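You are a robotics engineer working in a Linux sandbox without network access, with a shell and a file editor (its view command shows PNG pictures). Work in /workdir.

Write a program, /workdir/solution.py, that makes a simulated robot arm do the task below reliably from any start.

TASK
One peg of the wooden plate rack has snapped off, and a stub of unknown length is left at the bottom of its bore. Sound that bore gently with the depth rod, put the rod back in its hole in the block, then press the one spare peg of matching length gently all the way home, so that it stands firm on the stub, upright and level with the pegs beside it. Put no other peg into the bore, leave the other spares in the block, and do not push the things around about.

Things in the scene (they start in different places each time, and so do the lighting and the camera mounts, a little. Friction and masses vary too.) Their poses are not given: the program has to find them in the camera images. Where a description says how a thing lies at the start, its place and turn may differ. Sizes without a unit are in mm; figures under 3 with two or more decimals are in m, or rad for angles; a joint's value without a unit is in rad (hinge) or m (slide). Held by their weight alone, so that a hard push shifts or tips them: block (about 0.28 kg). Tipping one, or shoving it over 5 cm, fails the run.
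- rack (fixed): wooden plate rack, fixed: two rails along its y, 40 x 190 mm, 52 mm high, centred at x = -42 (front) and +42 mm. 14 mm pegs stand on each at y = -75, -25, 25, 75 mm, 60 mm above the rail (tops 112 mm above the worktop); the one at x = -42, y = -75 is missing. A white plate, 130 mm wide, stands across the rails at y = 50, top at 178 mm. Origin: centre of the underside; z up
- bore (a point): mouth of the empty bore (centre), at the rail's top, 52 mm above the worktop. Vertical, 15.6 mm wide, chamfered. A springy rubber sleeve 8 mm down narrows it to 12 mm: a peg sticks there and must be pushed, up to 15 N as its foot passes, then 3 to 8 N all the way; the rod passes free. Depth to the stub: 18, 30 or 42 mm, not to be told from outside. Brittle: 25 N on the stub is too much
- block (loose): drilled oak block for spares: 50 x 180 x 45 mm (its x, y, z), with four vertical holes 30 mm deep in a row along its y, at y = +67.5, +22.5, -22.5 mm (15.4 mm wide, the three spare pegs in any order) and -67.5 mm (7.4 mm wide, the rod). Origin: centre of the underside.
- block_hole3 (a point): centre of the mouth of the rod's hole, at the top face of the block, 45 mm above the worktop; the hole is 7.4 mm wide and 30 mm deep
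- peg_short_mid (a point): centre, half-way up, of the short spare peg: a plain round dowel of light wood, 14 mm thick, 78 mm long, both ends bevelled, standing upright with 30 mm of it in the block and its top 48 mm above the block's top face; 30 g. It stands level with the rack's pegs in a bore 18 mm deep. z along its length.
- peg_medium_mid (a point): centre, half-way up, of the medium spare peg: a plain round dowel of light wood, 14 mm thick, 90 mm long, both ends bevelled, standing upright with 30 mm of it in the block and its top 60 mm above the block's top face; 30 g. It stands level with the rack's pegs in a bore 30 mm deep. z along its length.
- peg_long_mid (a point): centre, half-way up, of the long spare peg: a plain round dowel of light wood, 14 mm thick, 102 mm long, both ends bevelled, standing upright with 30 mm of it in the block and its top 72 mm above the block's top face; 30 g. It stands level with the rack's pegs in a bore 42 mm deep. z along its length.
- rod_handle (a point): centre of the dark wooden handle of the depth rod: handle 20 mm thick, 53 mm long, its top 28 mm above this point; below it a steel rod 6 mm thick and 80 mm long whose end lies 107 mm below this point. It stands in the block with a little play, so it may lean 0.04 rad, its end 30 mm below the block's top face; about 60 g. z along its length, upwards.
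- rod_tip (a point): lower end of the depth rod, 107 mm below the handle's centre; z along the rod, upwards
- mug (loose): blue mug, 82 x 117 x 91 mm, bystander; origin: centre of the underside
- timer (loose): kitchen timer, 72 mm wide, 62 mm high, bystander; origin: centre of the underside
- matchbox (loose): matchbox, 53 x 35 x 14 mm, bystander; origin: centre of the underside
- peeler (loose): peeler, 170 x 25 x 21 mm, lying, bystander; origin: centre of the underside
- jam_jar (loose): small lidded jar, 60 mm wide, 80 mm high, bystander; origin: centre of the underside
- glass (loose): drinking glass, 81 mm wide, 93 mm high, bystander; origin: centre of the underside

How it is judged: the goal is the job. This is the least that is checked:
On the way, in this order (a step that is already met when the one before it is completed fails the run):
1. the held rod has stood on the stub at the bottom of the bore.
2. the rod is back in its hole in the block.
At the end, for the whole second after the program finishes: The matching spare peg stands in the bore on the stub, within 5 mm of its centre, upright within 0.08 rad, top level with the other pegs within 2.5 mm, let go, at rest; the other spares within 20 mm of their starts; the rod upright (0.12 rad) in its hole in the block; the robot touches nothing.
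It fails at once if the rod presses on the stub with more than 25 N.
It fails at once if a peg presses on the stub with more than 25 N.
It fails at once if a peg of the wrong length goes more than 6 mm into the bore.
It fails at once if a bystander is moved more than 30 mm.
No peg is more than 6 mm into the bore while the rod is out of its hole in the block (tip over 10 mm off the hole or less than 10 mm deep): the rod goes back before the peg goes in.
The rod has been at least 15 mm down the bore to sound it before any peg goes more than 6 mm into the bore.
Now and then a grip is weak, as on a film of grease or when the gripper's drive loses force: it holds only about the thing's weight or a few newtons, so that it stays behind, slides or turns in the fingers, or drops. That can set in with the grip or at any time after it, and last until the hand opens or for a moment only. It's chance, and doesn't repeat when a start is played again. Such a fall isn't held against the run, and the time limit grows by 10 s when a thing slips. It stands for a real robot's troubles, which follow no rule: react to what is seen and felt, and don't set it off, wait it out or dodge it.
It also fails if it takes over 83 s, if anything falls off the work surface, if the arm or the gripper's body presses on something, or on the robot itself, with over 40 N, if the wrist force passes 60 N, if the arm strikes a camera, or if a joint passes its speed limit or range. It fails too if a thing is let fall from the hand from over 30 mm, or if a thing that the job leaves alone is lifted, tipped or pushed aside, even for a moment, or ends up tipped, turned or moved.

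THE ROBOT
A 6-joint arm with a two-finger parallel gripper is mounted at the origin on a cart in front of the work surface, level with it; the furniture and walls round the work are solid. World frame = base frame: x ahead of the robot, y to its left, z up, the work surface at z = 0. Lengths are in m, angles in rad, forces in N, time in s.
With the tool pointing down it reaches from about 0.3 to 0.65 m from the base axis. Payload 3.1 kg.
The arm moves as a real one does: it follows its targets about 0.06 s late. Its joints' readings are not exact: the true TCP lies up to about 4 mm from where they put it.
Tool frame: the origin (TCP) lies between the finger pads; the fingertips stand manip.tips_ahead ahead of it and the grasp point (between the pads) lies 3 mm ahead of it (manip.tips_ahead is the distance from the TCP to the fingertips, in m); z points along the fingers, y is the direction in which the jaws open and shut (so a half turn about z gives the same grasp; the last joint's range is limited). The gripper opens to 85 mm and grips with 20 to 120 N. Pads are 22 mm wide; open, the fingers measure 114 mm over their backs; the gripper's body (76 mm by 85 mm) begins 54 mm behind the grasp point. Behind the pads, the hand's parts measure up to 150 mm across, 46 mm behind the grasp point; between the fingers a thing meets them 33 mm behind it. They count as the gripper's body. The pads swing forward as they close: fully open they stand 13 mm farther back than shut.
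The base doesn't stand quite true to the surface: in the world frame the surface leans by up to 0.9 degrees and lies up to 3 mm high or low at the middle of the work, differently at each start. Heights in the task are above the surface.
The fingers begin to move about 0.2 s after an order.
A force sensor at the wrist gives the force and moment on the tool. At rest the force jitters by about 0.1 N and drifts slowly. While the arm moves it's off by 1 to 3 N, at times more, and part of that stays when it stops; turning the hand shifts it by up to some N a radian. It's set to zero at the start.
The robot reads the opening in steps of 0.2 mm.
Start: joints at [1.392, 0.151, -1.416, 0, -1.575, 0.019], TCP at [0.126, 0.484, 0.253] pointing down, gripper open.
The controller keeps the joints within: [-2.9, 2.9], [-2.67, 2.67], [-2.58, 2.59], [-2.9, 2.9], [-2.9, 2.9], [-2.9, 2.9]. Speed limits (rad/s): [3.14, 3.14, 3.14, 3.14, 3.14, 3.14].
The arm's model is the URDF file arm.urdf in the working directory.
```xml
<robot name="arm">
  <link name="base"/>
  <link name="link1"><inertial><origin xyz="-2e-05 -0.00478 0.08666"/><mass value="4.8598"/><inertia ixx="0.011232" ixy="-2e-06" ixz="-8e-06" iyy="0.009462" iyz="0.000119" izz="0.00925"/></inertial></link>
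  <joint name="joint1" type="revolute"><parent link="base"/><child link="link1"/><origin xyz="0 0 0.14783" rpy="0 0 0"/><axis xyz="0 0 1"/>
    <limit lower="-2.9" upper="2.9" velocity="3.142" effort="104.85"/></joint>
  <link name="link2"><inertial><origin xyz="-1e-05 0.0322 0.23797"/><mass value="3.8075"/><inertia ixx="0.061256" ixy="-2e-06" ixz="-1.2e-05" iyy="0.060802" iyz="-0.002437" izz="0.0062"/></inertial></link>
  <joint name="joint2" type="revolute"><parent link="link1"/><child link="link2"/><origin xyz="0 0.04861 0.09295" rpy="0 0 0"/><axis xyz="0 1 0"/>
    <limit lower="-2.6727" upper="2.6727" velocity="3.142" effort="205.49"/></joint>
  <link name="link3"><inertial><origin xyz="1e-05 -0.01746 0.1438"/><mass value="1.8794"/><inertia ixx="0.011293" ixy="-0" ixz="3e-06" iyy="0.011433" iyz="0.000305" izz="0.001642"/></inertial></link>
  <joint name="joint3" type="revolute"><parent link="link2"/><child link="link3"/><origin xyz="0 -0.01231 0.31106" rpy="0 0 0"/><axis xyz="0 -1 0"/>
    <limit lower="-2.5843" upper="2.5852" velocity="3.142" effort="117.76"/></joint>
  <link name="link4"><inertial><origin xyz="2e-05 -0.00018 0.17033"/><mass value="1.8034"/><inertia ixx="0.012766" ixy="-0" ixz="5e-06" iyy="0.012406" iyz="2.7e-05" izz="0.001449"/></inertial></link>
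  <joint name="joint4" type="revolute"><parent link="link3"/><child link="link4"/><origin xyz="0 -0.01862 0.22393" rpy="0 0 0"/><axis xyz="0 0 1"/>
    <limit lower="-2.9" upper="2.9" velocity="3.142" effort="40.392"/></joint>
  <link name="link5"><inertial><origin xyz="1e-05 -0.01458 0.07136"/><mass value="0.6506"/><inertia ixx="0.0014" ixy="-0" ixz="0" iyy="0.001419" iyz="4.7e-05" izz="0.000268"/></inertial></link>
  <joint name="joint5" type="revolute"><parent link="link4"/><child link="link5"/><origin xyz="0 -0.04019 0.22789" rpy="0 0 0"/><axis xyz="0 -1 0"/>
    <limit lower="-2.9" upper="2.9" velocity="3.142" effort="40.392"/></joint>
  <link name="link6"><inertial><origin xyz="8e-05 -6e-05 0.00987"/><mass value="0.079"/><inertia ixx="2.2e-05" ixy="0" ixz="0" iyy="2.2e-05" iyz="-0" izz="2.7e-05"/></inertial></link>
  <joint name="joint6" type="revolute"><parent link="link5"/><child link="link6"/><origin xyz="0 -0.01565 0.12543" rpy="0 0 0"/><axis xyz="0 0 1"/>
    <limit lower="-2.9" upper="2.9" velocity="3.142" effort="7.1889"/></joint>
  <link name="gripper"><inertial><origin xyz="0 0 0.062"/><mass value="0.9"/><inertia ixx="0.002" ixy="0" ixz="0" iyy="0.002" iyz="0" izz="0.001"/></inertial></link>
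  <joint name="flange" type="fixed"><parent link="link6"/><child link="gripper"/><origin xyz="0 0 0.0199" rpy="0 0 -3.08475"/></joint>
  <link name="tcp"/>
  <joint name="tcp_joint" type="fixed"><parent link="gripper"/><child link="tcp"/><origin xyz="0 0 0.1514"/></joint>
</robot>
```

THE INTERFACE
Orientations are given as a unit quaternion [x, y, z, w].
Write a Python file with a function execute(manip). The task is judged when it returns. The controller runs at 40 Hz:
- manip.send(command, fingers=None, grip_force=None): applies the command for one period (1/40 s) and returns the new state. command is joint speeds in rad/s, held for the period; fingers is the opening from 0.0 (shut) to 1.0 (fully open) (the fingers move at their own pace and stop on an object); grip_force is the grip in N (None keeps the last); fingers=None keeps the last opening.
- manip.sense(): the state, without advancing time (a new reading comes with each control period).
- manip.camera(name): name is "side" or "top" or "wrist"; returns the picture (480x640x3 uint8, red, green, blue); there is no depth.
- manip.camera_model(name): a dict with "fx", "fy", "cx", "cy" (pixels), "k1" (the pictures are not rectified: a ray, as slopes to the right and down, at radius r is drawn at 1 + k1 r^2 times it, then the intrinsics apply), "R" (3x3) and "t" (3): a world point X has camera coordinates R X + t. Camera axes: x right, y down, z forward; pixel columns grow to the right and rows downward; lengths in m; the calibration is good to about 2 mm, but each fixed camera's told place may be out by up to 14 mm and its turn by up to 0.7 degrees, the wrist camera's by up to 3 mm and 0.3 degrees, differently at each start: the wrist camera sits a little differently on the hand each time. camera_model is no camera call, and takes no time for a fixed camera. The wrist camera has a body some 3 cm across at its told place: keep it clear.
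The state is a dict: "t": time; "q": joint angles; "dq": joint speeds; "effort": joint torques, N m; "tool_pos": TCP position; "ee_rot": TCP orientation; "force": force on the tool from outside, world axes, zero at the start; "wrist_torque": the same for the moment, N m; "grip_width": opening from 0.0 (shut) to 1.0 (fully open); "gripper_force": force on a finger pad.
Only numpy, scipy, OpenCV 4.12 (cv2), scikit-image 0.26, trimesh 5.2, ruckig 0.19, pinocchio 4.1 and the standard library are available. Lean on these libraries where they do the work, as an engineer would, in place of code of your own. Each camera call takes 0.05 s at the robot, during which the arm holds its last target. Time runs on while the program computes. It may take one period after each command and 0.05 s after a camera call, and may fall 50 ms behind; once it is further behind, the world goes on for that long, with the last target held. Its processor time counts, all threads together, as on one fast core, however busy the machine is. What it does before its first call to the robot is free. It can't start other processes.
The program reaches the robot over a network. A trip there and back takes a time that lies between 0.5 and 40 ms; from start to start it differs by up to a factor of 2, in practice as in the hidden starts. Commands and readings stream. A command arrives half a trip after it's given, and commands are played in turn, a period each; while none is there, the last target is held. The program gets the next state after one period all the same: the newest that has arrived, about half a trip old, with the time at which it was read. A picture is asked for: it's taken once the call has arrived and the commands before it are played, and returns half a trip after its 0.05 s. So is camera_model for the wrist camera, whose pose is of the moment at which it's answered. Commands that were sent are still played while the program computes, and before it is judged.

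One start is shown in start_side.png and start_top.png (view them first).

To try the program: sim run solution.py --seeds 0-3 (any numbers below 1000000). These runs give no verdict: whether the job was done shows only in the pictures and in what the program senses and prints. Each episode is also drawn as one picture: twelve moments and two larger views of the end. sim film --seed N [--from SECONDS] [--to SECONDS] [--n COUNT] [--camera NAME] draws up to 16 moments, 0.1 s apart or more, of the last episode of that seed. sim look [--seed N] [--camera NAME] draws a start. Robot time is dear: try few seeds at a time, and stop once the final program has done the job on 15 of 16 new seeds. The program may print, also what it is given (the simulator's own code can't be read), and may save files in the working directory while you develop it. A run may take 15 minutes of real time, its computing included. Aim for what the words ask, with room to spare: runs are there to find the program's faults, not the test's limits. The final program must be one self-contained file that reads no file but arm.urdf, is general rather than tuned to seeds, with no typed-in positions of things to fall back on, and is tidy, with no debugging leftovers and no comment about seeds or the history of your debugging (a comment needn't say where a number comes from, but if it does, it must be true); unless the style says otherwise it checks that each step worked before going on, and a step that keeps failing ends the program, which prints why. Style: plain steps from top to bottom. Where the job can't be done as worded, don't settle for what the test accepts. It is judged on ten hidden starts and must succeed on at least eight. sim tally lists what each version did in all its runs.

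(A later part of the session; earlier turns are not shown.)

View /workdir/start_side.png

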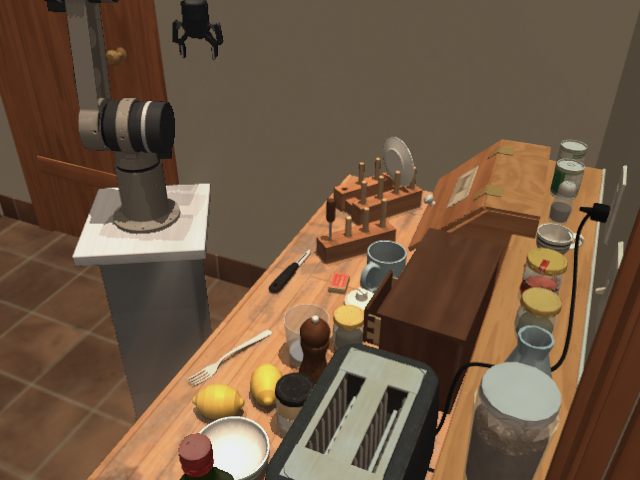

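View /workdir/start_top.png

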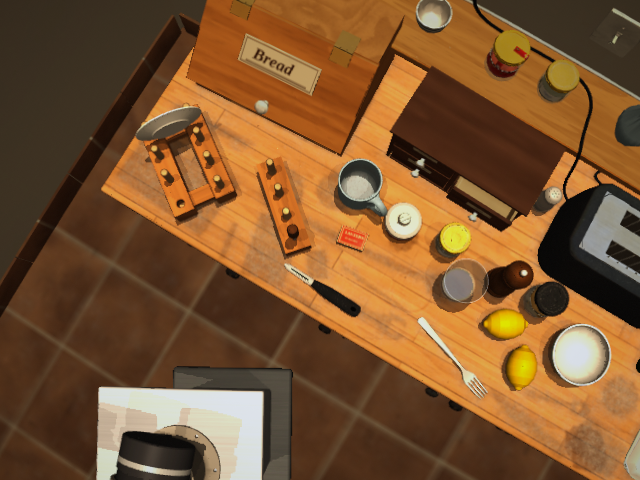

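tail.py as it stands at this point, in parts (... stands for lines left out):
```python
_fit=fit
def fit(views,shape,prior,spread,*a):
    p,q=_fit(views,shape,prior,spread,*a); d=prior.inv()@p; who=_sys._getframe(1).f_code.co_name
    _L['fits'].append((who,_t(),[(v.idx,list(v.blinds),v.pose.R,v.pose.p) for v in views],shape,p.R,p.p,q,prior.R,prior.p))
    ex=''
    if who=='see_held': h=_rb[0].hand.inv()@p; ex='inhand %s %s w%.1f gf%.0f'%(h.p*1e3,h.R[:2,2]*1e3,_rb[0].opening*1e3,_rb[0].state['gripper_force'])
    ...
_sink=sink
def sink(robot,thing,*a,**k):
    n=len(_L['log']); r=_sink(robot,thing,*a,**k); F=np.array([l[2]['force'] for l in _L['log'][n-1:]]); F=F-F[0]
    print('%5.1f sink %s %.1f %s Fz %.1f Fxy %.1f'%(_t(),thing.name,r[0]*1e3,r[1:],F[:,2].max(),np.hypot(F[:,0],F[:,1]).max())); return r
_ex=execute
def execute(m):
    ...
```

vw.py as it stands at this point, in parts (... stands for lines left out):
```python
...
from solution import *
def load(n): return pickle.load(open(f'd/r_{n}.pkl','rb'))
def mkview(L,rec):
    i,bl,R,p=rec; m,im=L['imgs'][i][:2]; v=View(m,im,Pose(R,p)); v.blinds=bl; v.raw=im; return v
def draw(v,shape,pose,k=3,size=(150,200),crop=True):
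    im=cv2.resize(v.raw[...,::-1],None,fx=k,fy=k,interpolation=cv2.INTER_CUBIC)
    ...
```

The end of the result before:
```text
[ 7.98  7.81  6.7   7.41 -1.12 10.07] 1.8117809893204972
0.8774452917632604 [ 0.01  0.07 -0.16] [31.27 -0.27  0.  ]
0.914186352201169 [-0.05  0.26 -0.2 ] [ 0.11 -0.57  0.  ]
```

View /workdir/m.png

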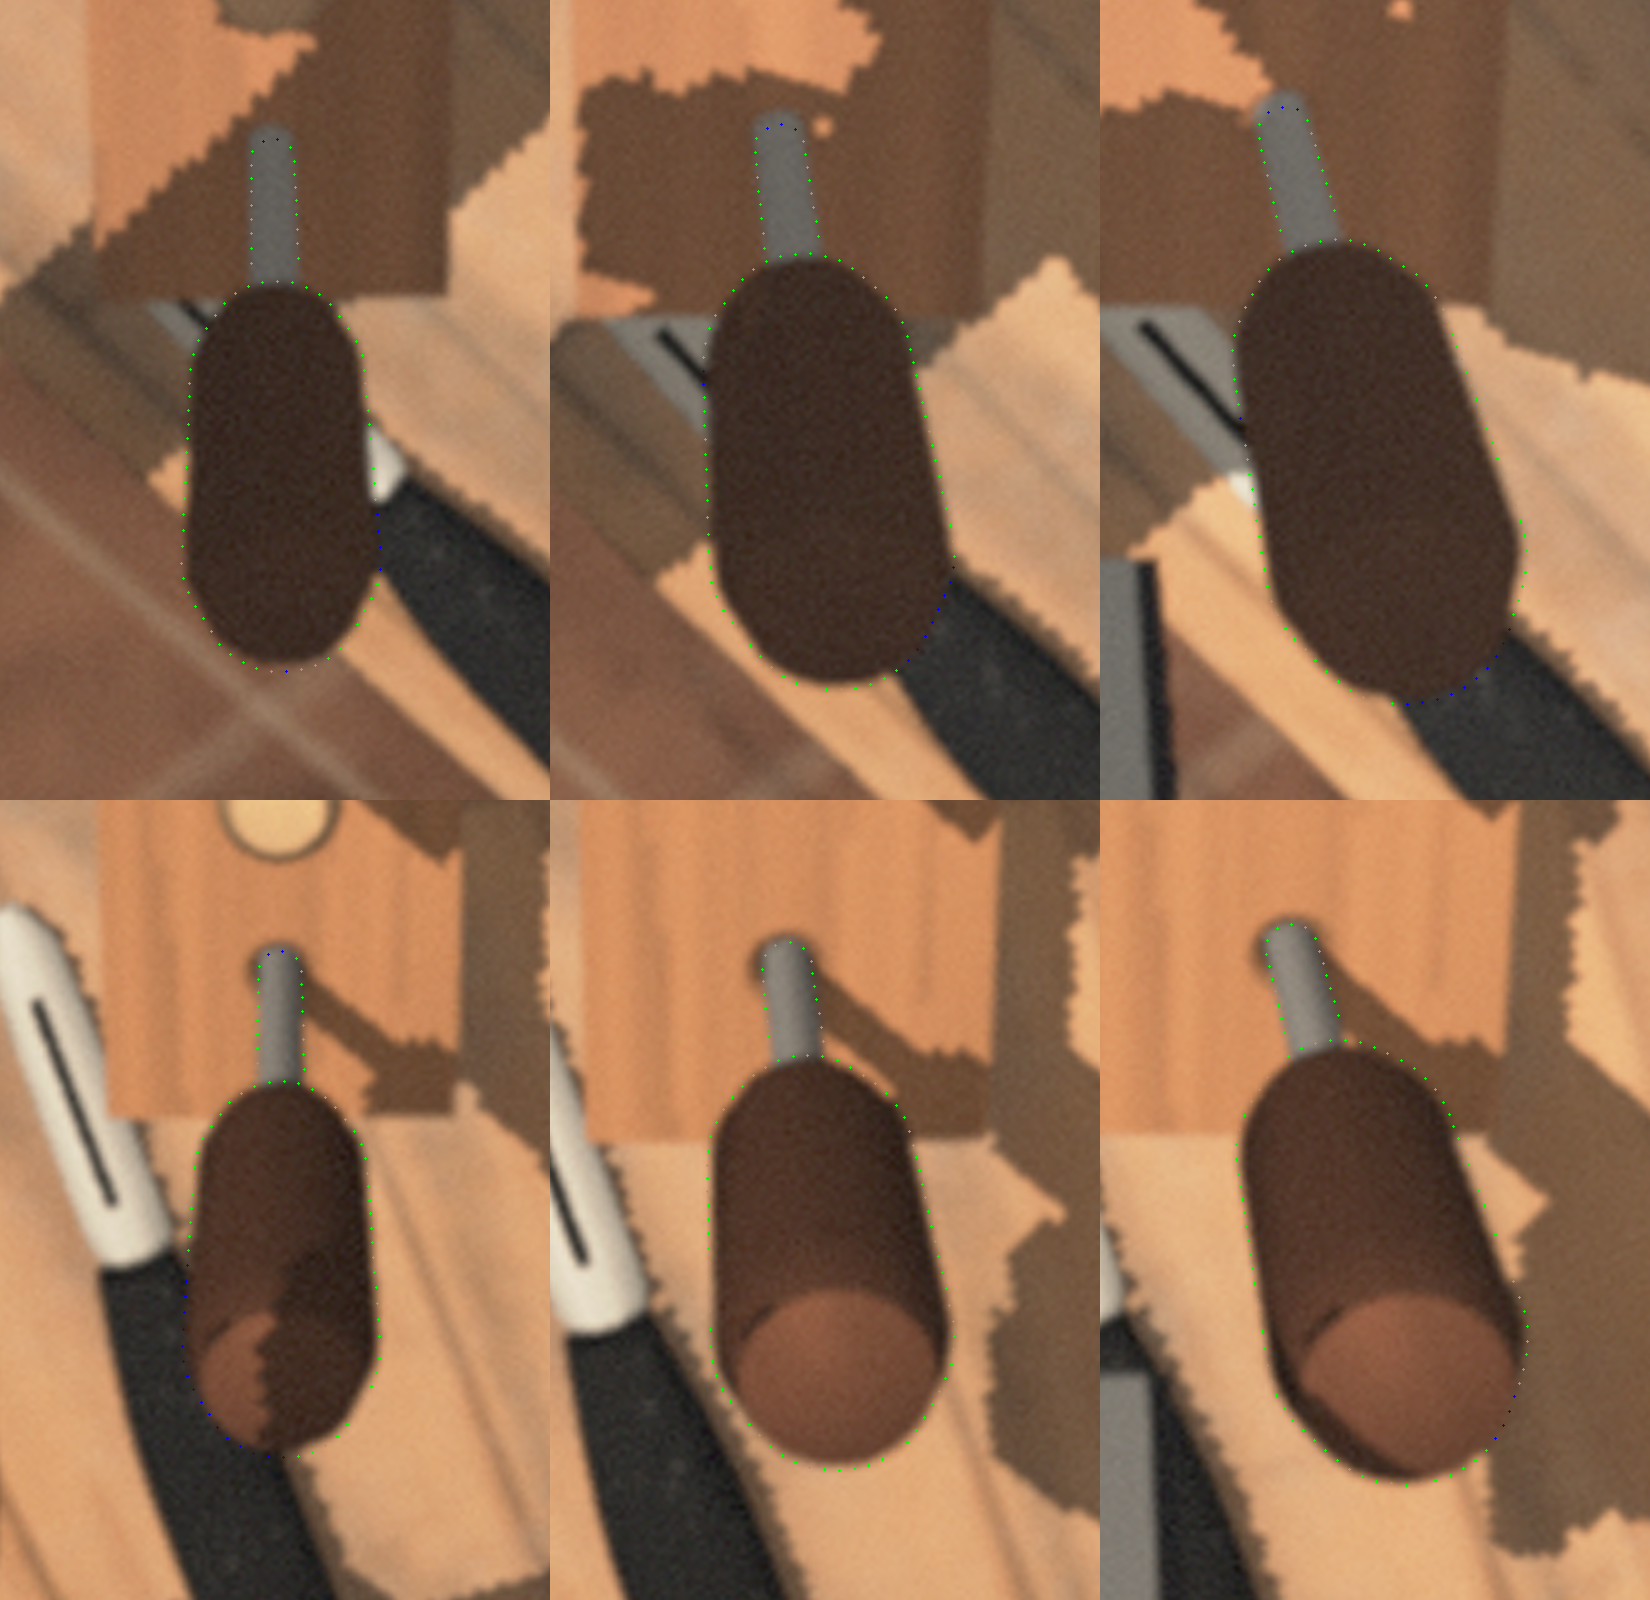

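```bash
cd /workdir; python - <<'E'
s=open('solution.py').read()
a=s.index("@dataclass\nclass Thing:");b=s.index("# ---------------------------------------------------------------- vision")
s=s[:a]+'''@dataclass
class Thing:
    """The rod or a peg. Its origin is the centre of its foot, z along its length."""
    name: str
    thickness: float
    grip_height: float   # from its foot to the grasp point
    shape: list
    held_shape: list     # the part of it that shows how far it has slid in the fingers
    trial_lift: float    # a lift after which that part can be seen
    tilt: float = 0.0    # how far the hand leans towards +y to hold it
    in_hand: Pose = None


def depth_rod():
    steel = cylinder(0, 0, [(.003, 0), (.003, .085)]), PALE
    handle = cylinder(0, 0, [(.008, .082), (.010, .0895), (.010, .1285), (.0077, .135)]), DARK
    upper = cylinder(0, 0, [(.012, .105), (.012, .14)]), HIDES
    return Thing("rod", 0.020, 0.109, [steel, handle], [steel, handle, upper], trial_lift=0.010)


def spare_peg(length, beside_rod):
    body = cylinder(0, 0, [(.006, 0), (.007, .001), (.007, length - .001), (.006, length)]), PALE
    top = cylinder(0, 0, [(.006, length)]), BRIGHT
    upper = cylinder(0, 0, [(.008, .04), (.008, length + .002)]), HIDES
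    # Upright, the hand's body would come down on the rod's handle.
    return Thing("peg", 0.014, length - 0.018, [body, top], [body, upper], trial_lift=HOLE_DEPTH + 0.008,
                 tilt=0.25 if beside_rod else 0.0)


'''+s[b:]
s=s.replace("from collections import deque\n","from collections import deque\nfrom copy import copy\n")
s=s.replace('''in camera coordinates

    def pixels''','''in camera coordinates
        self.floor = -np.inf  # nothing under this height is seen

    def pixels''')
s=s.replace('''    def hide(self, pose, shape):''','''    def above(self, hole):
        """The same view, for a thing that may reach down into the hole."""
        view = copy(self)
        view.floor = hole.p[2]
        return view

    def hide(self, pose, shape):''')
s=s.replace('''                rows.append(np.c_[seen.inv() @ points, along[:, 1], -along[:, 0],
                                  np.tile(kind, (len(at), 1))][covered[v, u] == 0])''','''                visible = (covered[v, u] == 0) & ((view.pose @ points)[:, 2] > view.floor)
                rows.append(np.c_[seen.inv() @ points, along[:, 1], -along[:, 0], np.tile(kind, (len(at), 1))][visible])''')
s=s.replace("CLEAR_HEIGHT = 0.135  # whatever is carried travels with its foot this high: over all the pegs","CLEAR_HEIGHT = 0.150  # whatever is carried travels with its foot this high: well over all the pegs\nLOOK_HEIGHT = 0.040   # and is looked at this far over a hole, where it touches nothing even if it has slid")
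s=s.replace("dowel(x, y, z, z - HOLE_DEPTH + length)","dowel(x, y, z - .001, z - HOLE_DEPTH + length)").replace("[(.003, .045), (.003, .097)]","[(.003, .0435), (.003, .097)]")
a=s.index("@dataclass\nclass Holder:")
s=s[:a]+'''@dataclass
class Holder:
    """The rack or the block, as last seen."""
    name: str
    pose: Pose
    shape: list

    def refresh(self, view):
        pose, share = fit([view], self.shape, self.pose, [.002, .002, .0005, .001, .001, .01], (6, 4, 2, 2))
        require(share > 0.3, f"the {self.name} is not where it was")
        self.pose = pose


@dataclass
class Hole:
    holder: Holder
    mouth: np.ndarray
    depth: float = None

    @property
    def pose(self):
        return self.holder.pose @ shift(*self.mouth)

    def at(self, height, x=0.0, y=0.0):
        return self.pose @ shift(x, y, height)


def see_standing(views, thing, hole, lean, rise=0.0):
    """The pose of a thing in a hole, leaning up to `lean` and up to `rise` off the bottom. None if it is not there."""
    views = [view.above(hole.pose) for view in views]
    pivot, leans = hole.depth / 2, span(lean, .03)
    poses = [hole.at(-pivot) @ turn(a, b) @ shift(z=pivot - hole.depth) for a in leans for b in leans]
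    pose = search(views, thing.shape, poses, box([0], [0], np.arange(0, rise + .001, .002)), 3)
    play = max(.0005, lean * pivot / 2)
    pose, share = fit(views, thing.shape, pose, [play, play, .003 if rise else .0003, .02, .02, 1e-4], (7, 4, 3, 2))
    return pose if share > 0.35 else None


def see_held(robot, view, thing, just_gripped=False):
    """Measures how the thing lies in the fingers. Returns how far its foot has slipped, or None if it is not seen."""
    if robot.opening < thing.thickness - 0.004:
        return None
    shape, expected = thing.held_shape, robot.hand @ thing.in_hand
    # The pads fix it across the jaws; it can only slide along them and turn about the grasp point.
    across, roll = (.0005, .004) if just_gripped else (.0001, .001)
    pivot = shift(*expected.inv() @ robot.hand @ GRASP_POINT)

    def judged(pose):
        return Outline(view, shape, pose).contrast(pose, np.zeros((1, 3)), 2)[0]

    pose, share = fit([view], shape, expected, [across, .0003, .0003, .006, roll, 1e-4], (4, 3, 2, 2))
    slid = search([view], shape, [pose @ shift(z=z) for z in (-.03, -.015, 0, .015)], box([0], [0], span(.008, .001)), 2, 3)
    if share < 0.5 or judged(slid) > judged(pose) + 0.1:
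        turned = [expected @ pivot @ turn(x=a) @ pivot.inv() for a in span(.3, .02)]
        other = search([view], shape, turned + [slid], box([0], [0], np.arange(-.04, .02, .0015)), 2.5, 5)
        other, other_share = fit([view], shape, other, [across, .002, .002, .02, roll, 1e-4])
        if judged(other) > judged(pose) + 0.1:
            pose, share = other, other_share
    if share < 0.3:
        return None
    thing.in_hand = robot.hand.inv() @ pose
    return np.linalg.norm(pose.p - expected.p)


# ---------------------------------------------------------------- handling things

def hand_for(thing, foot):
    """The hand's pose that puts the held thing's foot at the pose."""
    return foot @ thing.in_hand.inv()


def foot_depth(robot, thing, hole):
    return -(hole.pose.inv() @ robot.hand @ thing.in_hand.p)[2]


def grasp_pose(thing, standing):
    return standing @ shift(z=thing.grip_height) @ turn(x=-thing.tilt) @ HAND_DOWN @ shift(*-GRASP_POINT)


def close_on(robot, thing):
    robot.fingers(0)
    robot.wait(0.45)
    for _ in range(20):
        if robot.opening > thing.thickness:
            robot.wait(DT)
    require(abs(robot.opening - thing.thickness) < 0.004, f"the fingers did not close on the {thing.name}")


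def let_go(robot, thing):
    robot.fingers(thing.thickness + 0.016)
    robot.wait(0.45)
    require(robot.opening > thing.thickness + 0.008, "the fingers did not open")


def grip(robot, thing, hole, standing):
    """Grips a standing thing from above. The jaws close about the hole's axis, and so stand it up between them."""
    local = hole.pose.inv() @ standing
    sideways = abs((local @ (thing.grip_height * UP))[0])
    straight = hole.at(local.p[2], y=local.p[1]) @ turn(x=np.arctan2(-local.R[1, 2], local.R[2, 2]))
    pose = grasp_pose(thing, straight)
    robot.fingers(min(thing.thickness + 0.014 + 2 * sideways, FULL_OPENING))
    if np.linalg.norm((pose.p - robot.target.p)[:2]) > 0.008:
        robot.move(shift(z=robot.target.p[2] - pose.p[2]) @ pose)
    robot.move(pose, speed=0.2)
    robot.settle(pose)
    thing.in_hand = robot.hand.inv() @ straight
    close_on(robot, thing)


def renew_grip(robot, thing):
    """Opens and closes again on the spot, too quickly for a standing thing to topple."""
    robot.fingers(thing.thickness + 0.008)
    robot.wait(0.15)
    close_on(robot, thing)


def sink(robot, thing, mouth, depth, speed, force, rest):
    """Lowers the held thing along a hole's axis until its foot is `depth` down, or it bears `force`.

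    Over the mouth it is steered on to the axis; inside it gives way sideways. `rest` is the force reading
    with nothing touched. Returns whether the force stopped it.
    """
    bearing = 0
    for _ in range(round(12 / DT)):
        foot = mouth.inv() @ robot.hand @ thing.in_hand.p
        felt = mouth.R.T @ (robot.state["force"] - rest)
        bearing = bearing + 1 if felt[2] > force else 0
        if bearing >= 2 or -foot[2] > depth:
            return bearing > 0
        if foot[2] > 0:
            sideways = -3 * foot[:2]
        else:
            sideways = np.clip(0.001 * np.sign(felt[:2]) * np.maximum(abs(felt[:2]) - 0.6, 0), -0.004, 0.004)
        down = speed if felt[2] < 1.2 else np.clip(0.001 * (force + 1 - felt[2]), 0, speed)
        robot.send(robot.inverse(shift(*mouth.R @ np.r_[sideways, -down] * DT) @ robot.target))
    raise Failure(f"the {thing.name} makes no headway")


def take(robot, thing, hole, lean=0.06):
    """Looks at a thing that stands in a hole, and grips it."""
    robot.fingers(thing.thickness + 0.018)
    over = grasp_pose(thing, hole.at(-hole.depth))
    over.p[2] = max(over.p[2] + 0.06, hole.holder.pose.p[2] + 0.185)
    if robot.target.p[2] < over.p[2] - 0.01:
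        robot.rise(over.p[2] - robot.target.p[2])
    robot.move(over)
    view = robot.look()
    standing = see_standing([view], thing, hole, lean)
    require(standing, f"the {thing.name} does not stand in the {hole.holder.name}")
    grip(robot, thing, hole, standing)


def draw_out(robot, thing, hole, just_gripped=True, lean=0.06):
    """Lifts the gripped thing out of the hole. If it stays behind or slides, it is set down and gripped afresh."""
    for _ in range(TRIES):
        gripped = thing.in_hand
        foot = hole.pose.inv() @ robot.hand @ gripped.p
        robot.move(hand_for(thing, hole.at(foot[2] + thing.trial_lift)), accel=0.4)
        slipped = see_held(robot, robot.look().above(hole.pose), thing, just_gripped)
        if slipped is not None and slipped < 0.0025:
            robot.move(hand_for(thing, hole.at(CLEAR_HEIGHT - hole.mouth[2])))
            if robot.opening > thing.thickness - 0.004:
                return
        print(f"The {thing.name} slipped on its way out of the {hole.holder.name}; gripping it again.")
        if robot.opening > thing.thickness - 0.004:
            thing.in_hand = gripped
            sink(robot, thing, hole.pose, -foot[2], 0.015, 4, robot.rest())
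            if slipped is not None and thing.name == "rod":
                see_held(robot, robot.look().above(hole.pose), thing)
                renew_grip(robot, thing)
                continue
            let_go(robot, thing)
        take(robot, thing, hole, lean)
        just_gripped = True
    raise Failure(f"the {thing.name} keeps slipping out of the fingers")


def sight(robot, thing, hole):
    """Measures the held thing and the hole under it in one picture."""
    view = robot.look()
    require(see_held(robot, view.above(hole.pose), thing) is not None, f"the {thing.name} is no longer in the fingers")
    view.hide(robot.hand @ thing.in_hand, thing.shape)
    hole.holder.refresh(view)


def carry(robot, thing, hole):
    robot.move(hand_for(thing, hole.at(CLEAR_HEIGHT - hole.mouth[2])))
    robot.move(hand_for(thing, hole.at(LOOK_HEIGHT)))
    sight(robot, thing, hole)
    robot.move(hand_for(thing, hole.at(0.006)), speed=0.12)


def aims(hole, step):
    """Where to try for a hole: its centre, then round it, first the way in which the camera is least sure."""
    for x, y in ((0, 0), (0, 1), (0, -1), (1, 0), (-1, 0), (0, 2), (0, -2), (1, 1), (-1, -1), (1, -1), (-1, 1)):
        yield hole.at(0, x * step, y * step)


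def line_up(robot, thing, mouth):
    """Brings the foot to rest just over the mouth, and returns the force reading there."""
    pose = hand_for(thing, mouth @ shift(z=0.003))
    robot.move(pose)
    robot.settle(pose)
    return robot.rest()


def stand_rod(robot, rod, hole, depths, step):
    """Lowers the rod until it stands on the hole's bottom. Returns which of the depths that is."""
    sight(robot, rod, hole)
    for mouth in aims(hole, step):
        rest = line_up(robot, rod, mouth)
        stopped = sink(robot, rod, mouth, max(depths) + 0.012, 0.010, 3, rest)
        slipped = see_held(robot, robot.look().above(hole.pose), rod)
        require(slipped is not None, "the rod is no longer in the fingers")
        reached = foot_depth(robot, rod, hole)
        depth = min(depths, key=lambda d: abs(d - reached))
        if stopped and abs(depth - reached) < 0.004:
            return depth, slipped > 0.0025
        print(f"The rod stopped {reached * 1000:.1f} mm down; trying again.")
        robot.rise(reached + 0.003, accel=0.4)
    raise Failure(f"the rod does not reach the bottom of the hole in the {hole.holder.name}")


def press(robot, peg, bore, rest):
    """Pushes the peg through the sleeve, then on until the stub bears it. Returns whether it did, at the right depth."""
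    if sink(robot, peg, bore.pose, bore.depth - 0.004, 0.010, 20, rest):
        return False
    drag = np.clip((np.mean(robot.forces, 0) - rest)[2], 3, 10)
    stopped = sink(robot, peg, bore.pose, bore.depth + 0.003, 0.004, drag + 7, rest)
    robot.wait(0.2)
    return stopped and abs(foot_depth(robot, peg, bore) - bore.depth) < 0.003


def inspect(robot, peg, bore):
    """Where the peg stands in the bore, from two sides."""
    robot.rise(bore.pose.p[2] + 0.12 - robot.target.p[2] + max(bore.depth - foot_depth(robot, peg, bore), 0))
    views = []
    for y in (-0.125, -0.06):
        robot.move(bore.at(0.135, 0.02, y + 0.0) @ HAND_DOWN)
        views.append(robot.look())
    bore.holder.refresh(views[-1])
    standing = see_standing(views, peg, bore, 0.09, rise=bore.depth - 0.004)
    require(standing, "the peg does not stand in the bore")
    return standing


def seat_peg(robot, peg, bore):
    for mouth in aims(bore, 0.002):
        rest = line_up(robot, peg, mouth)
        if not sink(robot, peg, mouth, SLEEVE_DEPTH - 0.003, 0.008, 5, rest):
            break
        print("The peg stopped at the mouth of the bore; trying again.")
        robot.rise(foot_depth(robot, peg, bore) + 0.003)
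    else:
        raise Failure("the peg does not enter the bore")
    for _ in range(TRIES):
        firm = press(robot, peg, bore, rest)
        let_go(robot, peg)
        standing = inspect(robot, peg, bore)
        local = bore.at(-bore.depth).inv() @ standing
        proud, lean = local.p[2], np.hypot(*local.R[:2, 2])
        print(f"The peg stands {proud * 1000:+.1f} mm against the others and leans {lean:.3f} rad.")
        if firm and abs(proud) < 0.002 and lean < 0.055:
            return
        print("It is not home and straight yet; pressing it again.")
        rest = robot.rest()
        grip(robot, peg, bore, standing)
        robot.move(hand_for(peg, bore.at(-foot_depth(robot, peg, bore))))
    raise Failure("the peg does not go home")


# ---------------------------------------------------------------- the job

def replace_peg(manip):
    robot = Robot(manip)

    # Find the rack and the block.
    rough_rack, rough_block = rough_layout(View(manip.camera_model("top"), manip.camera("top")))
    require(robot.calibrate_camera(), "the wrist camera does not show the finger pads")
    rack = Holder("rack", survey_rack(robot, rough_rack), rack_shape())
    rough_block = levelled(shift(*rack.pose.p - rough_rack.p) @ rough_block, rack.pose.R[:, 2])
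    block_pose, lengths = survey_block(robot, rough_block)
    block = Holder("block", block_pose, block_shape(lengths, with_rod=False))
    bore, rod_hole = Hole(rack, BORE), Hole(block, ROD_HOLE, HOLE_DEPTH)

    # Sound the bore.
    rod = depth_rod()
    take(robot, rod, rod_hole)
    draw_out(robot, rod, rod_hole)
    carry(robot, rod, bore)
    bore.depth, slipped = stand_rod(robot, rod, bore, list(PEG_FOR_DEPTH), 0.003)
    print(f"The bore is {bore.depth * 1000:.0f} mm deep.")
    if slipped:
        renew_grip(robot, rod)

    # Put the rod back.
    draw_out(robot, rod, bore, just_gripped=False, lean=0.3)
    carry(robot, rod, rod_hole)
    stand_rod(robot, rod, rod_hole, [HOLE_DEPTH], 0.0012)
    let_go(robot, rod)
    robot.rise(0.065)
    view = robot.look()
    standing = see_standing([view], rod, rod_hole, 0.06)
    require(standing, "the rod does not stand in its hole")
    view.hide(standing, rod.shape)
    block.refresh(view)

    # Fetch the matching peg and press it home.
    slot = lengths.index(PEG_FOR_DEPTH[bore.depth])
    peg, peg_hole = spare_peg(lengths[slot], beside_rod=slot == 2), Hole(block, PEG_HOLES[slot], HOLE_DEPTH)
    take(robot, peg, peg_hole)
    draw_out(robot, peg, peg_hole)
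    carry(robot, peg, bore)
    seat_peg(robot, peg, bore)
    print("Done: the peg is home.")


def execute(manip):
    try:
        replace_peg(manip)
    except Failure as failure:
        print("Stopped:", failure)
'''
s=s.replace('''    def look(self):''','''    def rest(self):
        """The force reading of the still hand."""
        self.wait(0.15)
        return np.mean(self.forces, 0)

    def look(self):''')
s=s.replace("    def rise(self, distance, up=UP, **pace):\n        self.move(shift(*distance * up) @ self.target, **pace)","    def rise(self, distance, **pace):\n        self.move(shift(z=distance) @ self.target, **pace)")
open('solution.py','w').write(s)
t=open('tail.py').read()
t=t.replace("_t(),thing.name,r[0]*1e3,r[1:],","_t(),thing.name,-(a[0].inv()@robot.hand@thing.in_hand.p)[2]*1e3,r,").replace("F=F-F[0]","F=F-a[4]").replace("v.pose.R,v.pose.p) for","v.pose.R,v.pose.p,v.floor) for")
open('tail.py','w').write(t)
t=open('vw.py').read()
t=t.replace("i,bl,R,p=rec;","i,bl,R,p,fl=rec;").replace("v.raw=im;","v.raw=im; v.floor=fl;")
open('vw.py','w').write(t)
E
sh go.sh 0,2,3,4
```

```text
seed 0: ran (57.73 s, 0.57 s of it while the program computed)
  peaks (forces smoothed over 0.04 s; joint_speed as a share of its limit): {'wrist_N': 11.66, 'joint_speed': 0.47}
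  printed:
      0.0 #0 calibrate_came q0.97 [ 0.5 -0.  -0.6] [ 0.  0. -0.] [-0.02  0.48 -3.57]
      3.3 #1 survey_rack    q0.80 [-1.   1.5  6. ] [ 7.  6. -0.] 
      5.7 #2 survey_block   q0.91 [-0.3  0.6  1.6] [-0.  1.  3.] 
      5.7 #3 survey_block   q0.96 [ 0.  -0.  -0.2] [ 1. -0.  0.] 
      6.5 #4 see_standing   q0.88 [ 0.  -0.1  0. ] [ 4. -2. -0.] 
      9.1 #5 see_held       q1.00 [-0.1  0.  -0. ] [-1.  0. -0.] inhand [  0.41  -0.42 111.92] [0.16 1.9 ] w18.5 gf58
     12.2 #6 see_held       q0.94 [ 0.  -0.1  0. ] [-1.  0. -0.] inhand [  0.35  -0.42 111.91] [1.17 1.95] w18.5 gf59
     12.2 #7 refresh        q0.79 [0.2 0.  0.1] [-0. -0. -1.] 
     13.2 #8 see_held       q0.92 [ 0.  -0.1  0. ] [-0.  0. -0.] inhand [  0.29  -0.41 111.9 ] [1.25 1.95] w18.5 gf59
     13.2 #9 refresh        q0.78 [ 0.3 -0.  -0.1] [-0. -1. -0.] 
     18.6 sink rod 41.7 True Fz 4.0 Fxy 0.6
     18.9 #10 see_held       q0.94 [0. 0. 0.] [ 0.  0. -0.] inhand [  0.29  -0.4  111.89] [1.02 1.99] w18.5 gf59
    The bore is 42 mm deep.
     19.7 #11 see_held       q0.98 [-0. -0. -0.] [ 0. -0. -0.] inhand [  0.29  -0.4  111.9 ] [0.86 1.96] w18.5 gf59
     22.9 #12 see_held       q0.82 [ 0. -0.  0.] [-1.  0. -0.] inhand [  0.25  -0.39 111.89] [1.97 1.99] w18.5 gf59
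     22.9 #13 refresh        q0.91 [-0.2 -0.3 -0. ] [ 0. -0. -4.] 
     23.8 #14 see_held       q0.96 [ 0.  -0.1  0. ] [-1. -0. -0.] inhand [  0.2   -0.39 111.88] [2.93 1.99] w18.5 gf59
     23.8 #15 refresh        q0.84 [ 0.2 -0.  -0. ] [-0. -0. -1.] 
     28.3 sink rod 29.9 True Fz 3.7 Fxy 0.5
     28.6 #16 see_held       q1.00 [-0. -0.  0.] [ 0.  0. -0.] inhand [  0.17  -0.39 111.88] [2.47 2.  ] w18.5 gf59
     30.1 #17 see_standing   q0.89 [-0.3  0.   0. ] [ 9. -0.  0.] 
     30.1 #18 refresh        q0.91 [-0.2  0.2  0.2] [ 0.  0. -1.] 
     31.2 #19 see_standing   q0.73 [-0.1 -0.  -0. ] [-6. -0.  0.] 
     34.1 #20 see_held       q0.98 [ 0.   0.2 -0.1] [-0. -0.  0.] inhand [ 0.34 -0.15 87.34] [-0.28  2.11] w13.4 gf14
     37.0 #21 see_held       q0.48 [-0.   0.1 -0.1] [-0.  0. -0.] inhand [ 0.48 -0.15 87.39] [-0.05  2.12] w13.4 gf14
     37.0 #22 see_held       q0.50 [ 0.  -0.3  0.9] [-1.  0. -0.] inhand [ 0.21 -0.14 88.47] [0.83 2.13] w13.4 gf14
     37.0 #23 refresh        q0.78 [-0.1 -0.  -0.2] [-0. -0.  0.] 
     39.5 sink peg 5.2 False Fz 0.4 Fxy 0.8
     42.8 sink peg 38.2 False Fz 7.7 Fxy 0.9
     44.4 sink peg 45.1 False Fz 7.0 Fxy 1.2
     48.0 #24 refresh        q0.43 [-0.3 -0.1  0.1] [-0. -0.  1.] 
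     48.0 #25 see_standing   q0.63 [ 0.1  0.1 -0.4] [ 2. -1.  0.] 
    The peg stands +1.6 mm against the others and leans 0.003 rad.
    It is not home and straight yet; pressing it again.
     51.0 sink peg 40.5 False Fz -1.8 Fxy 1.9
     52.5 sink peg 44.4 True Fz 10.5 Fxy 2.8
     56.1 #26 refresh        q0.44 [-0.   0.   0.1] [-0. -0. -0.] 
     56.1 #27 see_standing   q0.52 [ 0.   0.1 -1.8] [-2.  1. -0.] 
    The peg stands -1.8 mm against the others and leans 0.003 rad.
    Done: the peg is home.
    d/r_15527158230.pkl 56.1417
seed 2: ran (48.94 s, 0.28 s of it while the program computed)
  peaks (forces smoothed over 0.04 s; joint_speed as a share of its limit): {'wrist_N': 12.02, 'joint_speed': 0.47}
  printed:
      0.0 #0 calibrate_came q0.98 [ 0.7 -0.2 -1.4] [-0.  0.  0.] [-0.84 -0.22 -2.88]
      3.2 #1 survey_rack    q0.86 [-0.8  0.9  2.9] [7. 4. 0.] 
      5.6 #2 survey_block   q0.88 [-0.2 -0.1  0.7] [ 1. -2. -7.] 
      5.6 #3 survey_block   q0.91 [ 0.   0.  -0.1] [ 1. -1.  0.] 
      6.4 #4 see_standing   q0.95 [-0. -0.  0.] [-1. -1. -0.] 
      8.8 #5 see_held       q1.00 [ 0.1 -0.1  0. ] [ 4. -0. -0.] inhand [  0.3   -0.2  111.98] [-5.46  1.19] w18.5 gf58
     12.1 #6 see_held       q0.92 [ 0. -0.  0.] [ 1.  0. -0.] inhand [  0.26  -0.18 111.96] [-6.13  1.26] w18.5 gf58
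     12.1 #7 refresh        q0.78 [ 0.1 -0.2  0.2] [-0.  0. -2.] 
     13.1 #8 see_held       q0.89 [ 0. -0.  0.] [-0.  0. -0.] inhand [  0.26  -0.17 111.96] [-5.98  1.33] w18.5 gf58
     13.1 #9 refresh        q0.77 [ 0.1 -0.1  0. ] [-0. -0. -0.] 
     18.4 sink rod 42.0 True Fz 4.3 Fxy 0.7
     18.8 #10 see_held       q0.89 [ 0. -0.  0.] [ 0.  0. -0.] inhand [  0.25  -0.16 111.95] [-6.21  1.34] w18.5 gf59
    The bore is 42 mm deep.
     19.6 #11 see_held       q0.97 [ 0. -0.  0.] [ 0.  0. -0.] inhand [  0.24  -0.15 111.95] [-6.57  1.38] w18.5 gf59
     22.9 #12 see_held       q0.93 [ 0.  0. -0.] [-1. -0. -0.] inhand [  0.24  -0.15 111.97] [-5.53  1.38] w18.5 gf58
     22.9 #13 refresh        q0.87 [-0.  -0.4  0.3] [-0. -0.  0.] 
     23.9 #14 see_held       q0.93 [-0. -0. -0.] [-0. -0. -0.] inhand [  0.2   -0.16 111.98] [-5.25  1.35] w18.5 gf58
     23.9 #15 refresh        q0.85 [-0.  -0.2  0. ] [-0. -0. -1.] 
     28.4 sink rod 30.3 True Fz 4.0 Fxy 0.6
     28.7 #16 see_held       q1.00 [-0. -0. -0.] [-0. -0. -0.] inhand [  0.19  -0.17 111.99] [-5.1   1.31] w18.5 gf59
     30.2 #17 see_standing   q0.95 [0.3 0.  0. ] [-0. -2. -0.] 
     30.2 #18 refresh        q0.85 [0.1 0.2 0.2] [-0.  0. -0.] 
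     31.5 #19 see_standing   q0.72 [-0.1 -0.1 -0. ] [10. -8.  0.] 
     34.2 #20 see_held       q1.00 [ 0.3 -0.   0. ] [ 0. -0.  0.] inhand [ 0.16  0.03 87.15] [-1.89  0.72] w12.6 gf58
     37.0 #21 see_held       q0.64 [-0. -0. -0.] [ 1. -0.  0.] inhand [ 0.15  0.03 87.15] [-2.47  0.68] w12.6 gf58
     37.0 #22 refresh        q0.77 [-0.  0. -0.] [ 0. -0.  0.] 
     39.4 sink peg 5.1 False Fz 0.4 Fxy 0.4
     42.7 sink peg 38.2 False Fz 7.5 Fxy 1.1
     43.9 sink peg 41.8 True Fz 12.4 Fxy 1.0
     47.5 #23 refresh        q0.67 [ 0.1 -0.2  0.1] [-0. -0.  1.] 
     47.5 #24 see_standing   q0.54 [ 0.1  0.1 -2.2] [ 2.  4. -0.] 
    The peg stands -0.2 mm against the others and leans 0.004 rad.
    Done: the peg is home.
    d/r_15484194233.pkl 47.475
seed 3: ran (71.5 s, 0.51 s of it while the program computed)
  peaks (forces smoothed over 0.04 s; joint_speed as a share of its limit): {'wrist_N': 21.17, 'joint_speed': 0.48}
  printed:
      0.0 #0 calibrate_came q1.00 [ 0.2 -0.4 -0.7] [0. 0. 0.] [ 1.72 -0.41 -3.71]
      3.1 #1 survey_rack    q0.80 [0.7 0.9 3.1] [16. -5. -9.] 
      5.9 #2 survey_block   q0.76 [0.6 0.7 3. ] [ 1. -1.  1.] 
      5.9 #3 survey_block   q0.83 [ 0.1  0.  -0.6] [-1. -1. -0.] 
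      6.7 #4 see_standing   q1.00 [ 0.  -0.2  0. ] [ 6.  1. -0.] 
      9.3 #5 see_held       q1.00 [-0.2 -0.  -0. ] [-1.  0. -0.] inhand [  0.19  -0.24 111.84] [-1.1  -0.54] w18.5 gf59
     13.0 #6 see_held       q0.93 [ 0.  -0.1  0. ] [-1.  0. -0.] inhand [  0.12  -0.24 111.82] [ 0.26 -0.43] w18.5 gf59
     13.0 #7 refresh        q0.69 [-0.1  0.1  0.4] [-0.  0.  1.] 
     13.9 #8 see_held       q0.90 [ 0.  -0.1  0. ] [-1.  0. -0.] inhand [  0.06  -0.23 111.81] [ 0.88 -0.37] w18.5 gf59
     13.9 #9 refresh        q0.70 [0.1 0.1 0.2] [-0.  0.  1.] 
     18.0 sink rod 30.7 True Fz 4.0 Fxy 0.6
     18.4 #10 see_held       q0.93 [ 0. -0.  0.] [ 0.  0. -0.] inhand [  0.04  -0.22 111.8 ] [ 0.41 -0.34] w18.5 gf59
    The bore is 30 mm deep.
     19.1 #11 see_held       q0.88 [ 0.  0. -0.] [-1.  0. -0.] inhand [  0.04  -0.22 111.81] [ 0.94 -0.31] w18.5 gf59
     22.8 #12 see_held       q0.93 [-0.  -0.1 -0. ] [-2.  0. -0.] inhand [ -0.04  -0.23 111.82] [ 2.64 -0.29] w18.5 gf59
     22.8 #13 refresh        q0.74 [-0.6 -0.8  0. ] [ -0.  -0. -11.] 
     23.7 #14 see_held       q0.96 [-0.  -0.1  0. ] [-1.  0. -0.] inhand [ -0.12  -0.24 111.81] [ 3.78 -0.26] w18.5 gf59
     23.7 #15 refresh        q0.66 [ 0.2 -0.1  0.1] [-0. -0. -1.] 
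     28.2 sink rod 29.6 True Fz 4.2 Fxy 0.5
     28.6 #16 see_held       q0.99 [ 0. -0.  0.] [ 1.  0. -0.] inhand [ -0.16  -0.23 111.79] [ 2.97 -0.19] w18.5 gf59
     30.0 #17 see_standing   q1.00 [-0.4 -0.1  0. ] [11. 17. -0.] 
     30.0 #18 refresh        q0.77 [ 0.   0.1 -0. ] [-0. -0. -0.] 
     31.2 #19 see_standing   q0.57 [-0.  0.  0.] [-0.  4. -0.] 
     34.4 #20 see_held       q1.00 [-0.1 -0.3  0.1] [-0.  1.  0.] inhand [-0.11 -0.1  74.67] [-2.51 -0.41] w12.6 gf58
     37.6 #21 see_held       q0.53 [-0.  -0.2  0.1] [ 0. -0.  0.] inhand [-0.34 -0.1  74.59] [-2.95 -0.42] w12.6 gf58
     37.6 #22 refresh        q0.67 [-0.  0.  0.] [-0.  0. -1.] 
     40.3 sink peg 5.2 False Fz 0.1 Fxy 0.4
     42.4 sink peg 26.3 False Fz 7.4 Fxy 1.1
     43.8 sink peg 30.4 True Fz 12.7 Fxy 1.4
     47.4 #23 refresh        q0.50 [ 0.3 -0.1  0. ] [ 0. -0. -1.] 
     47.4 #24 see_standing   q0.52 [-0.1  0.1  0.7] [ 4.  2. -0.] 
    The peg stands +2.7 mm against the others and leans 0.027 rad.
    It is not home and straight yet; pressing it again.
     50.1 sink peg 27.7 False Fz 8.0 Fxy 0.7
     50.6 sink peg 27.8 True Fz 15.7 Fxy 1.6
     54.2 #25 refresh        q0.50 [-0.  0.  0.] [ 0. -0. -0.] 
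     54.2 #26 see_standing   q0.57 [0.1 0.  0.7] [ 4. -9.  0.] 
    The peg stands +12.7 mm against the others and leans 0.028 rad.
    It is not home and straight yet; pressing it again.
     57.2 sink peg 17.6 True Fz 20.6 Fxy 2.2
     60.6 #27 refresh        q0.49 [-0.1 -0.   0. ] [ 0. -0.  1.] 
     60.6 #28 see_standing   q0.52 [-0.1  0.  -0. ] [-1.  3. -0.] 
    The peg stands +4.0 mm against the others and leans 0.003 rad.
    It is not home and straight yet; pressing it again.
     63.3 sink peg 26.1 False Fz 6.7 Fxy 0.5
     63.9 sink peg 26.2 True Fz 13.0 Fxy 1.4
     67.4 #29 refresh        q0.51 [ 0.2 -0.   0. ] [ 0. -0. -1.] 
     67.4 #30 see_standing   q0.54 [-0.1  0.   0. ] [-3. -4. -0.] 
    The peg stands +6.0 mm against the others and leans 0.005 rad.
    It is not home and straight yet; pressing it again.
    Stopped: the peg does not go home
    d/r_15544777844.pkl 70.1083
seed 4: ran (63.89 s, 0.43 s of it while the program computed)
  peaks (forces smoothed over 0.04 s; joint_speed as a share of its limit): {'wrist_N': 14.78, 'joint_speed': 0.48}
  printed:
      0.0 #0 calibrate_came q0.98 [ 0.1  0.  -0.4] [-0.  0.  0.] [ 2.06 -0.46 -0.38]
      3.3 #1 survey_rack    q0.71 [ 0.2 -1.2  2.5] [-9. -5. -6.] 
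      5.6 #2 survey_block   q0.89 [0.6 0.2 1.5] [-0.  2.  3.] 
      5.6 #3 survey_block   q0.93 [-0.   0.  -0.3] [-0.  0.  0.] 
      6.3 #4 see_standing   q0.99 [-0.2 -0.1  0. ] [ 5.  3. -0.] 
      8.9 #5 see_held       q0.98 [ 0. -0.  0.] [ 1. -0. -0.] inhand [  0.15  -0.36 111.92] [-1.71  2.18] w18.5 gf59
     11.9 #6 see_held       q0.93 [0. 0. 0.] [ 1.  0. -0.] inhand [  0.16  -0.34 111.91] [-2.41  2.21] w18.5 gf59
     11.9 #7 refresh        q0.61 [ 0.  -0.1  0.2] [ 0.  0. -1.] 
     12.8 #8 see_held       q0.93 [ 0. -0.  0.] [-0. -0. -0.] inhand [  0.14  -0.33 111.91] [-2.21  2.19] w18.5 gf59
     12.8 #9 refresh        q0.62 [0.  0.1 0.2] [-0.  0.  0.] 
     18.4 sink rod 42.3 True Fz 4.3 Fxy 0.8
     18.8 #10 see_held       q1.00 [ 0. -0. -0.] [ 0. -0. -0.] inhand [  0.13  -0.33 111.91] [-2.41  2.19] w18.5 gf59
    The bore is 42 mm deep.
     19.6 #11 see_held       q1.00 [-0.  0. -0.] [-0. -0. -0.] inhand [  0.13  -0.33 111.92] [-2.4   2.16] w18.5 gf59
     22.6 #12 see_held       q0.66 [0. 0. 0.] [-1.  0. -0.] inhand [  0.14  -0.32 111.92] [-1.54  2.21] w18.5 gf59
     22.6 #13 refresh        q0.88 [-0.1 -0.3  0.2] [ 0. -0.  1.] 
     23.5 #14 see_held       q0.84 [ 0. -0.  0.] [ 0. -0. -0.] inhand [  0.1   -0.32 111.91] [-1.7   2.18] w18.5 gf59
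     23.5 #15 refresh        q0.89 [0.1 0.1 0.1] [ 0. -0. -0.] 
     27.8 sink rod 30.2 True Fz 4.2 Fxy 0.6
     28.2 #16 see_held       q1.00 [-0. -0. -0.] [ 0. -0. -0.] inhand [  0.06  -0.33 111.91] [-2.06  2.12] w18.5 gf59
     29.7 #17 see_standing   q1.00 [-0.3  0.2  0. ] [ 3. 11.  0.] 
     29.7 #18 refresh        q0.88 [-0.1  0.1  0.2] [ 0. -0.  0.] 
     31.0 #19 see_standing   q0.67 [ 0.1 -0.   0. ] [ 8. 11. -0.] 
     34.1 #20 see_held       q0.98 [ 0.3 -0.2  0.1] [0. 0. 0.] inhand [-0.05  0.   86.78] [-1.41  1.74] w12.6 gf58
     36.8 #21 see_held       q0.71 [ 0.  -0.2  0.1] [ 0.  0. -0.] inhand [-0.21  0.02 86.7 ] [-1.52  1.75] w12.6 gf58
     36.8 #22 refresh        q0.64 [-0.1 -0.1  0.2] [0. 0. 0.] 
     39.5 sink peg 5.2 False Fz 0.3 Fxy 0.5
     42.9 sink peg 38.2 False Fz 8.2 Fxy 1.1
     44.0 sink peg 42.3 True Fz 13.9 Fxy 2.4
     47.6 #23 refresh        q0.41 [-0.   0.   0.1] [-0.  0. -2.] 
     47.6 #24 see_standing   q0.36 [-0.  -0.1 -1. ] [6. 2. 0.] 
    The peg stands +3.0 mm against the others and leans 0.024 rad.
    It is not home and straight yet; pressing it again.
     50.5 sink peg 38.7 False Fz -4.3 Fxy 0.9
     51.3 sink peg 38.9 True Fz 11.3 Fxy 4.9
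     54.8 #25 refresh        q0.42 [-0.   0.   0.1] [-0.  0. -0.] 
     54.8 #26 see_standing   q0.59 [-0.1  0.  -1.7] [1. 6. 0.] 
    The peg stands -1.7 mm against the others and leans 0.006 rad.
    It is not home and straight yet; pressing it again.
     57.9 sink peg 43.4 False Fz -3.4 Fxy 1.8
     58.8 sink peg 43.6 True Fz 12.2 Fxy 6.1
     62.4 #27 refresh        q0.41 [ 0.1 -0.   0.1] [-0.  0.  0.] 
     62.4 #28 see_standing   q0.54 [-0.1  0.1 -1.5] [-4.  4. -0.] 
    The peg stands -1.5 mm against the others and leans 0.005 rad.
    Done: the peg is home.
    d/r_15532552103.pkl 62.4
seed 0 drawn, picture: /workdir/pics/film_34_0.png
seed 2 drawn, picture: /workdir/pics/film_34_2.png
seed 3 drawn, picture: /workdir/pics/film_34_3.png
seed 4 drawn, picture: /workdir/pics/film_34_4.png
4 run
```

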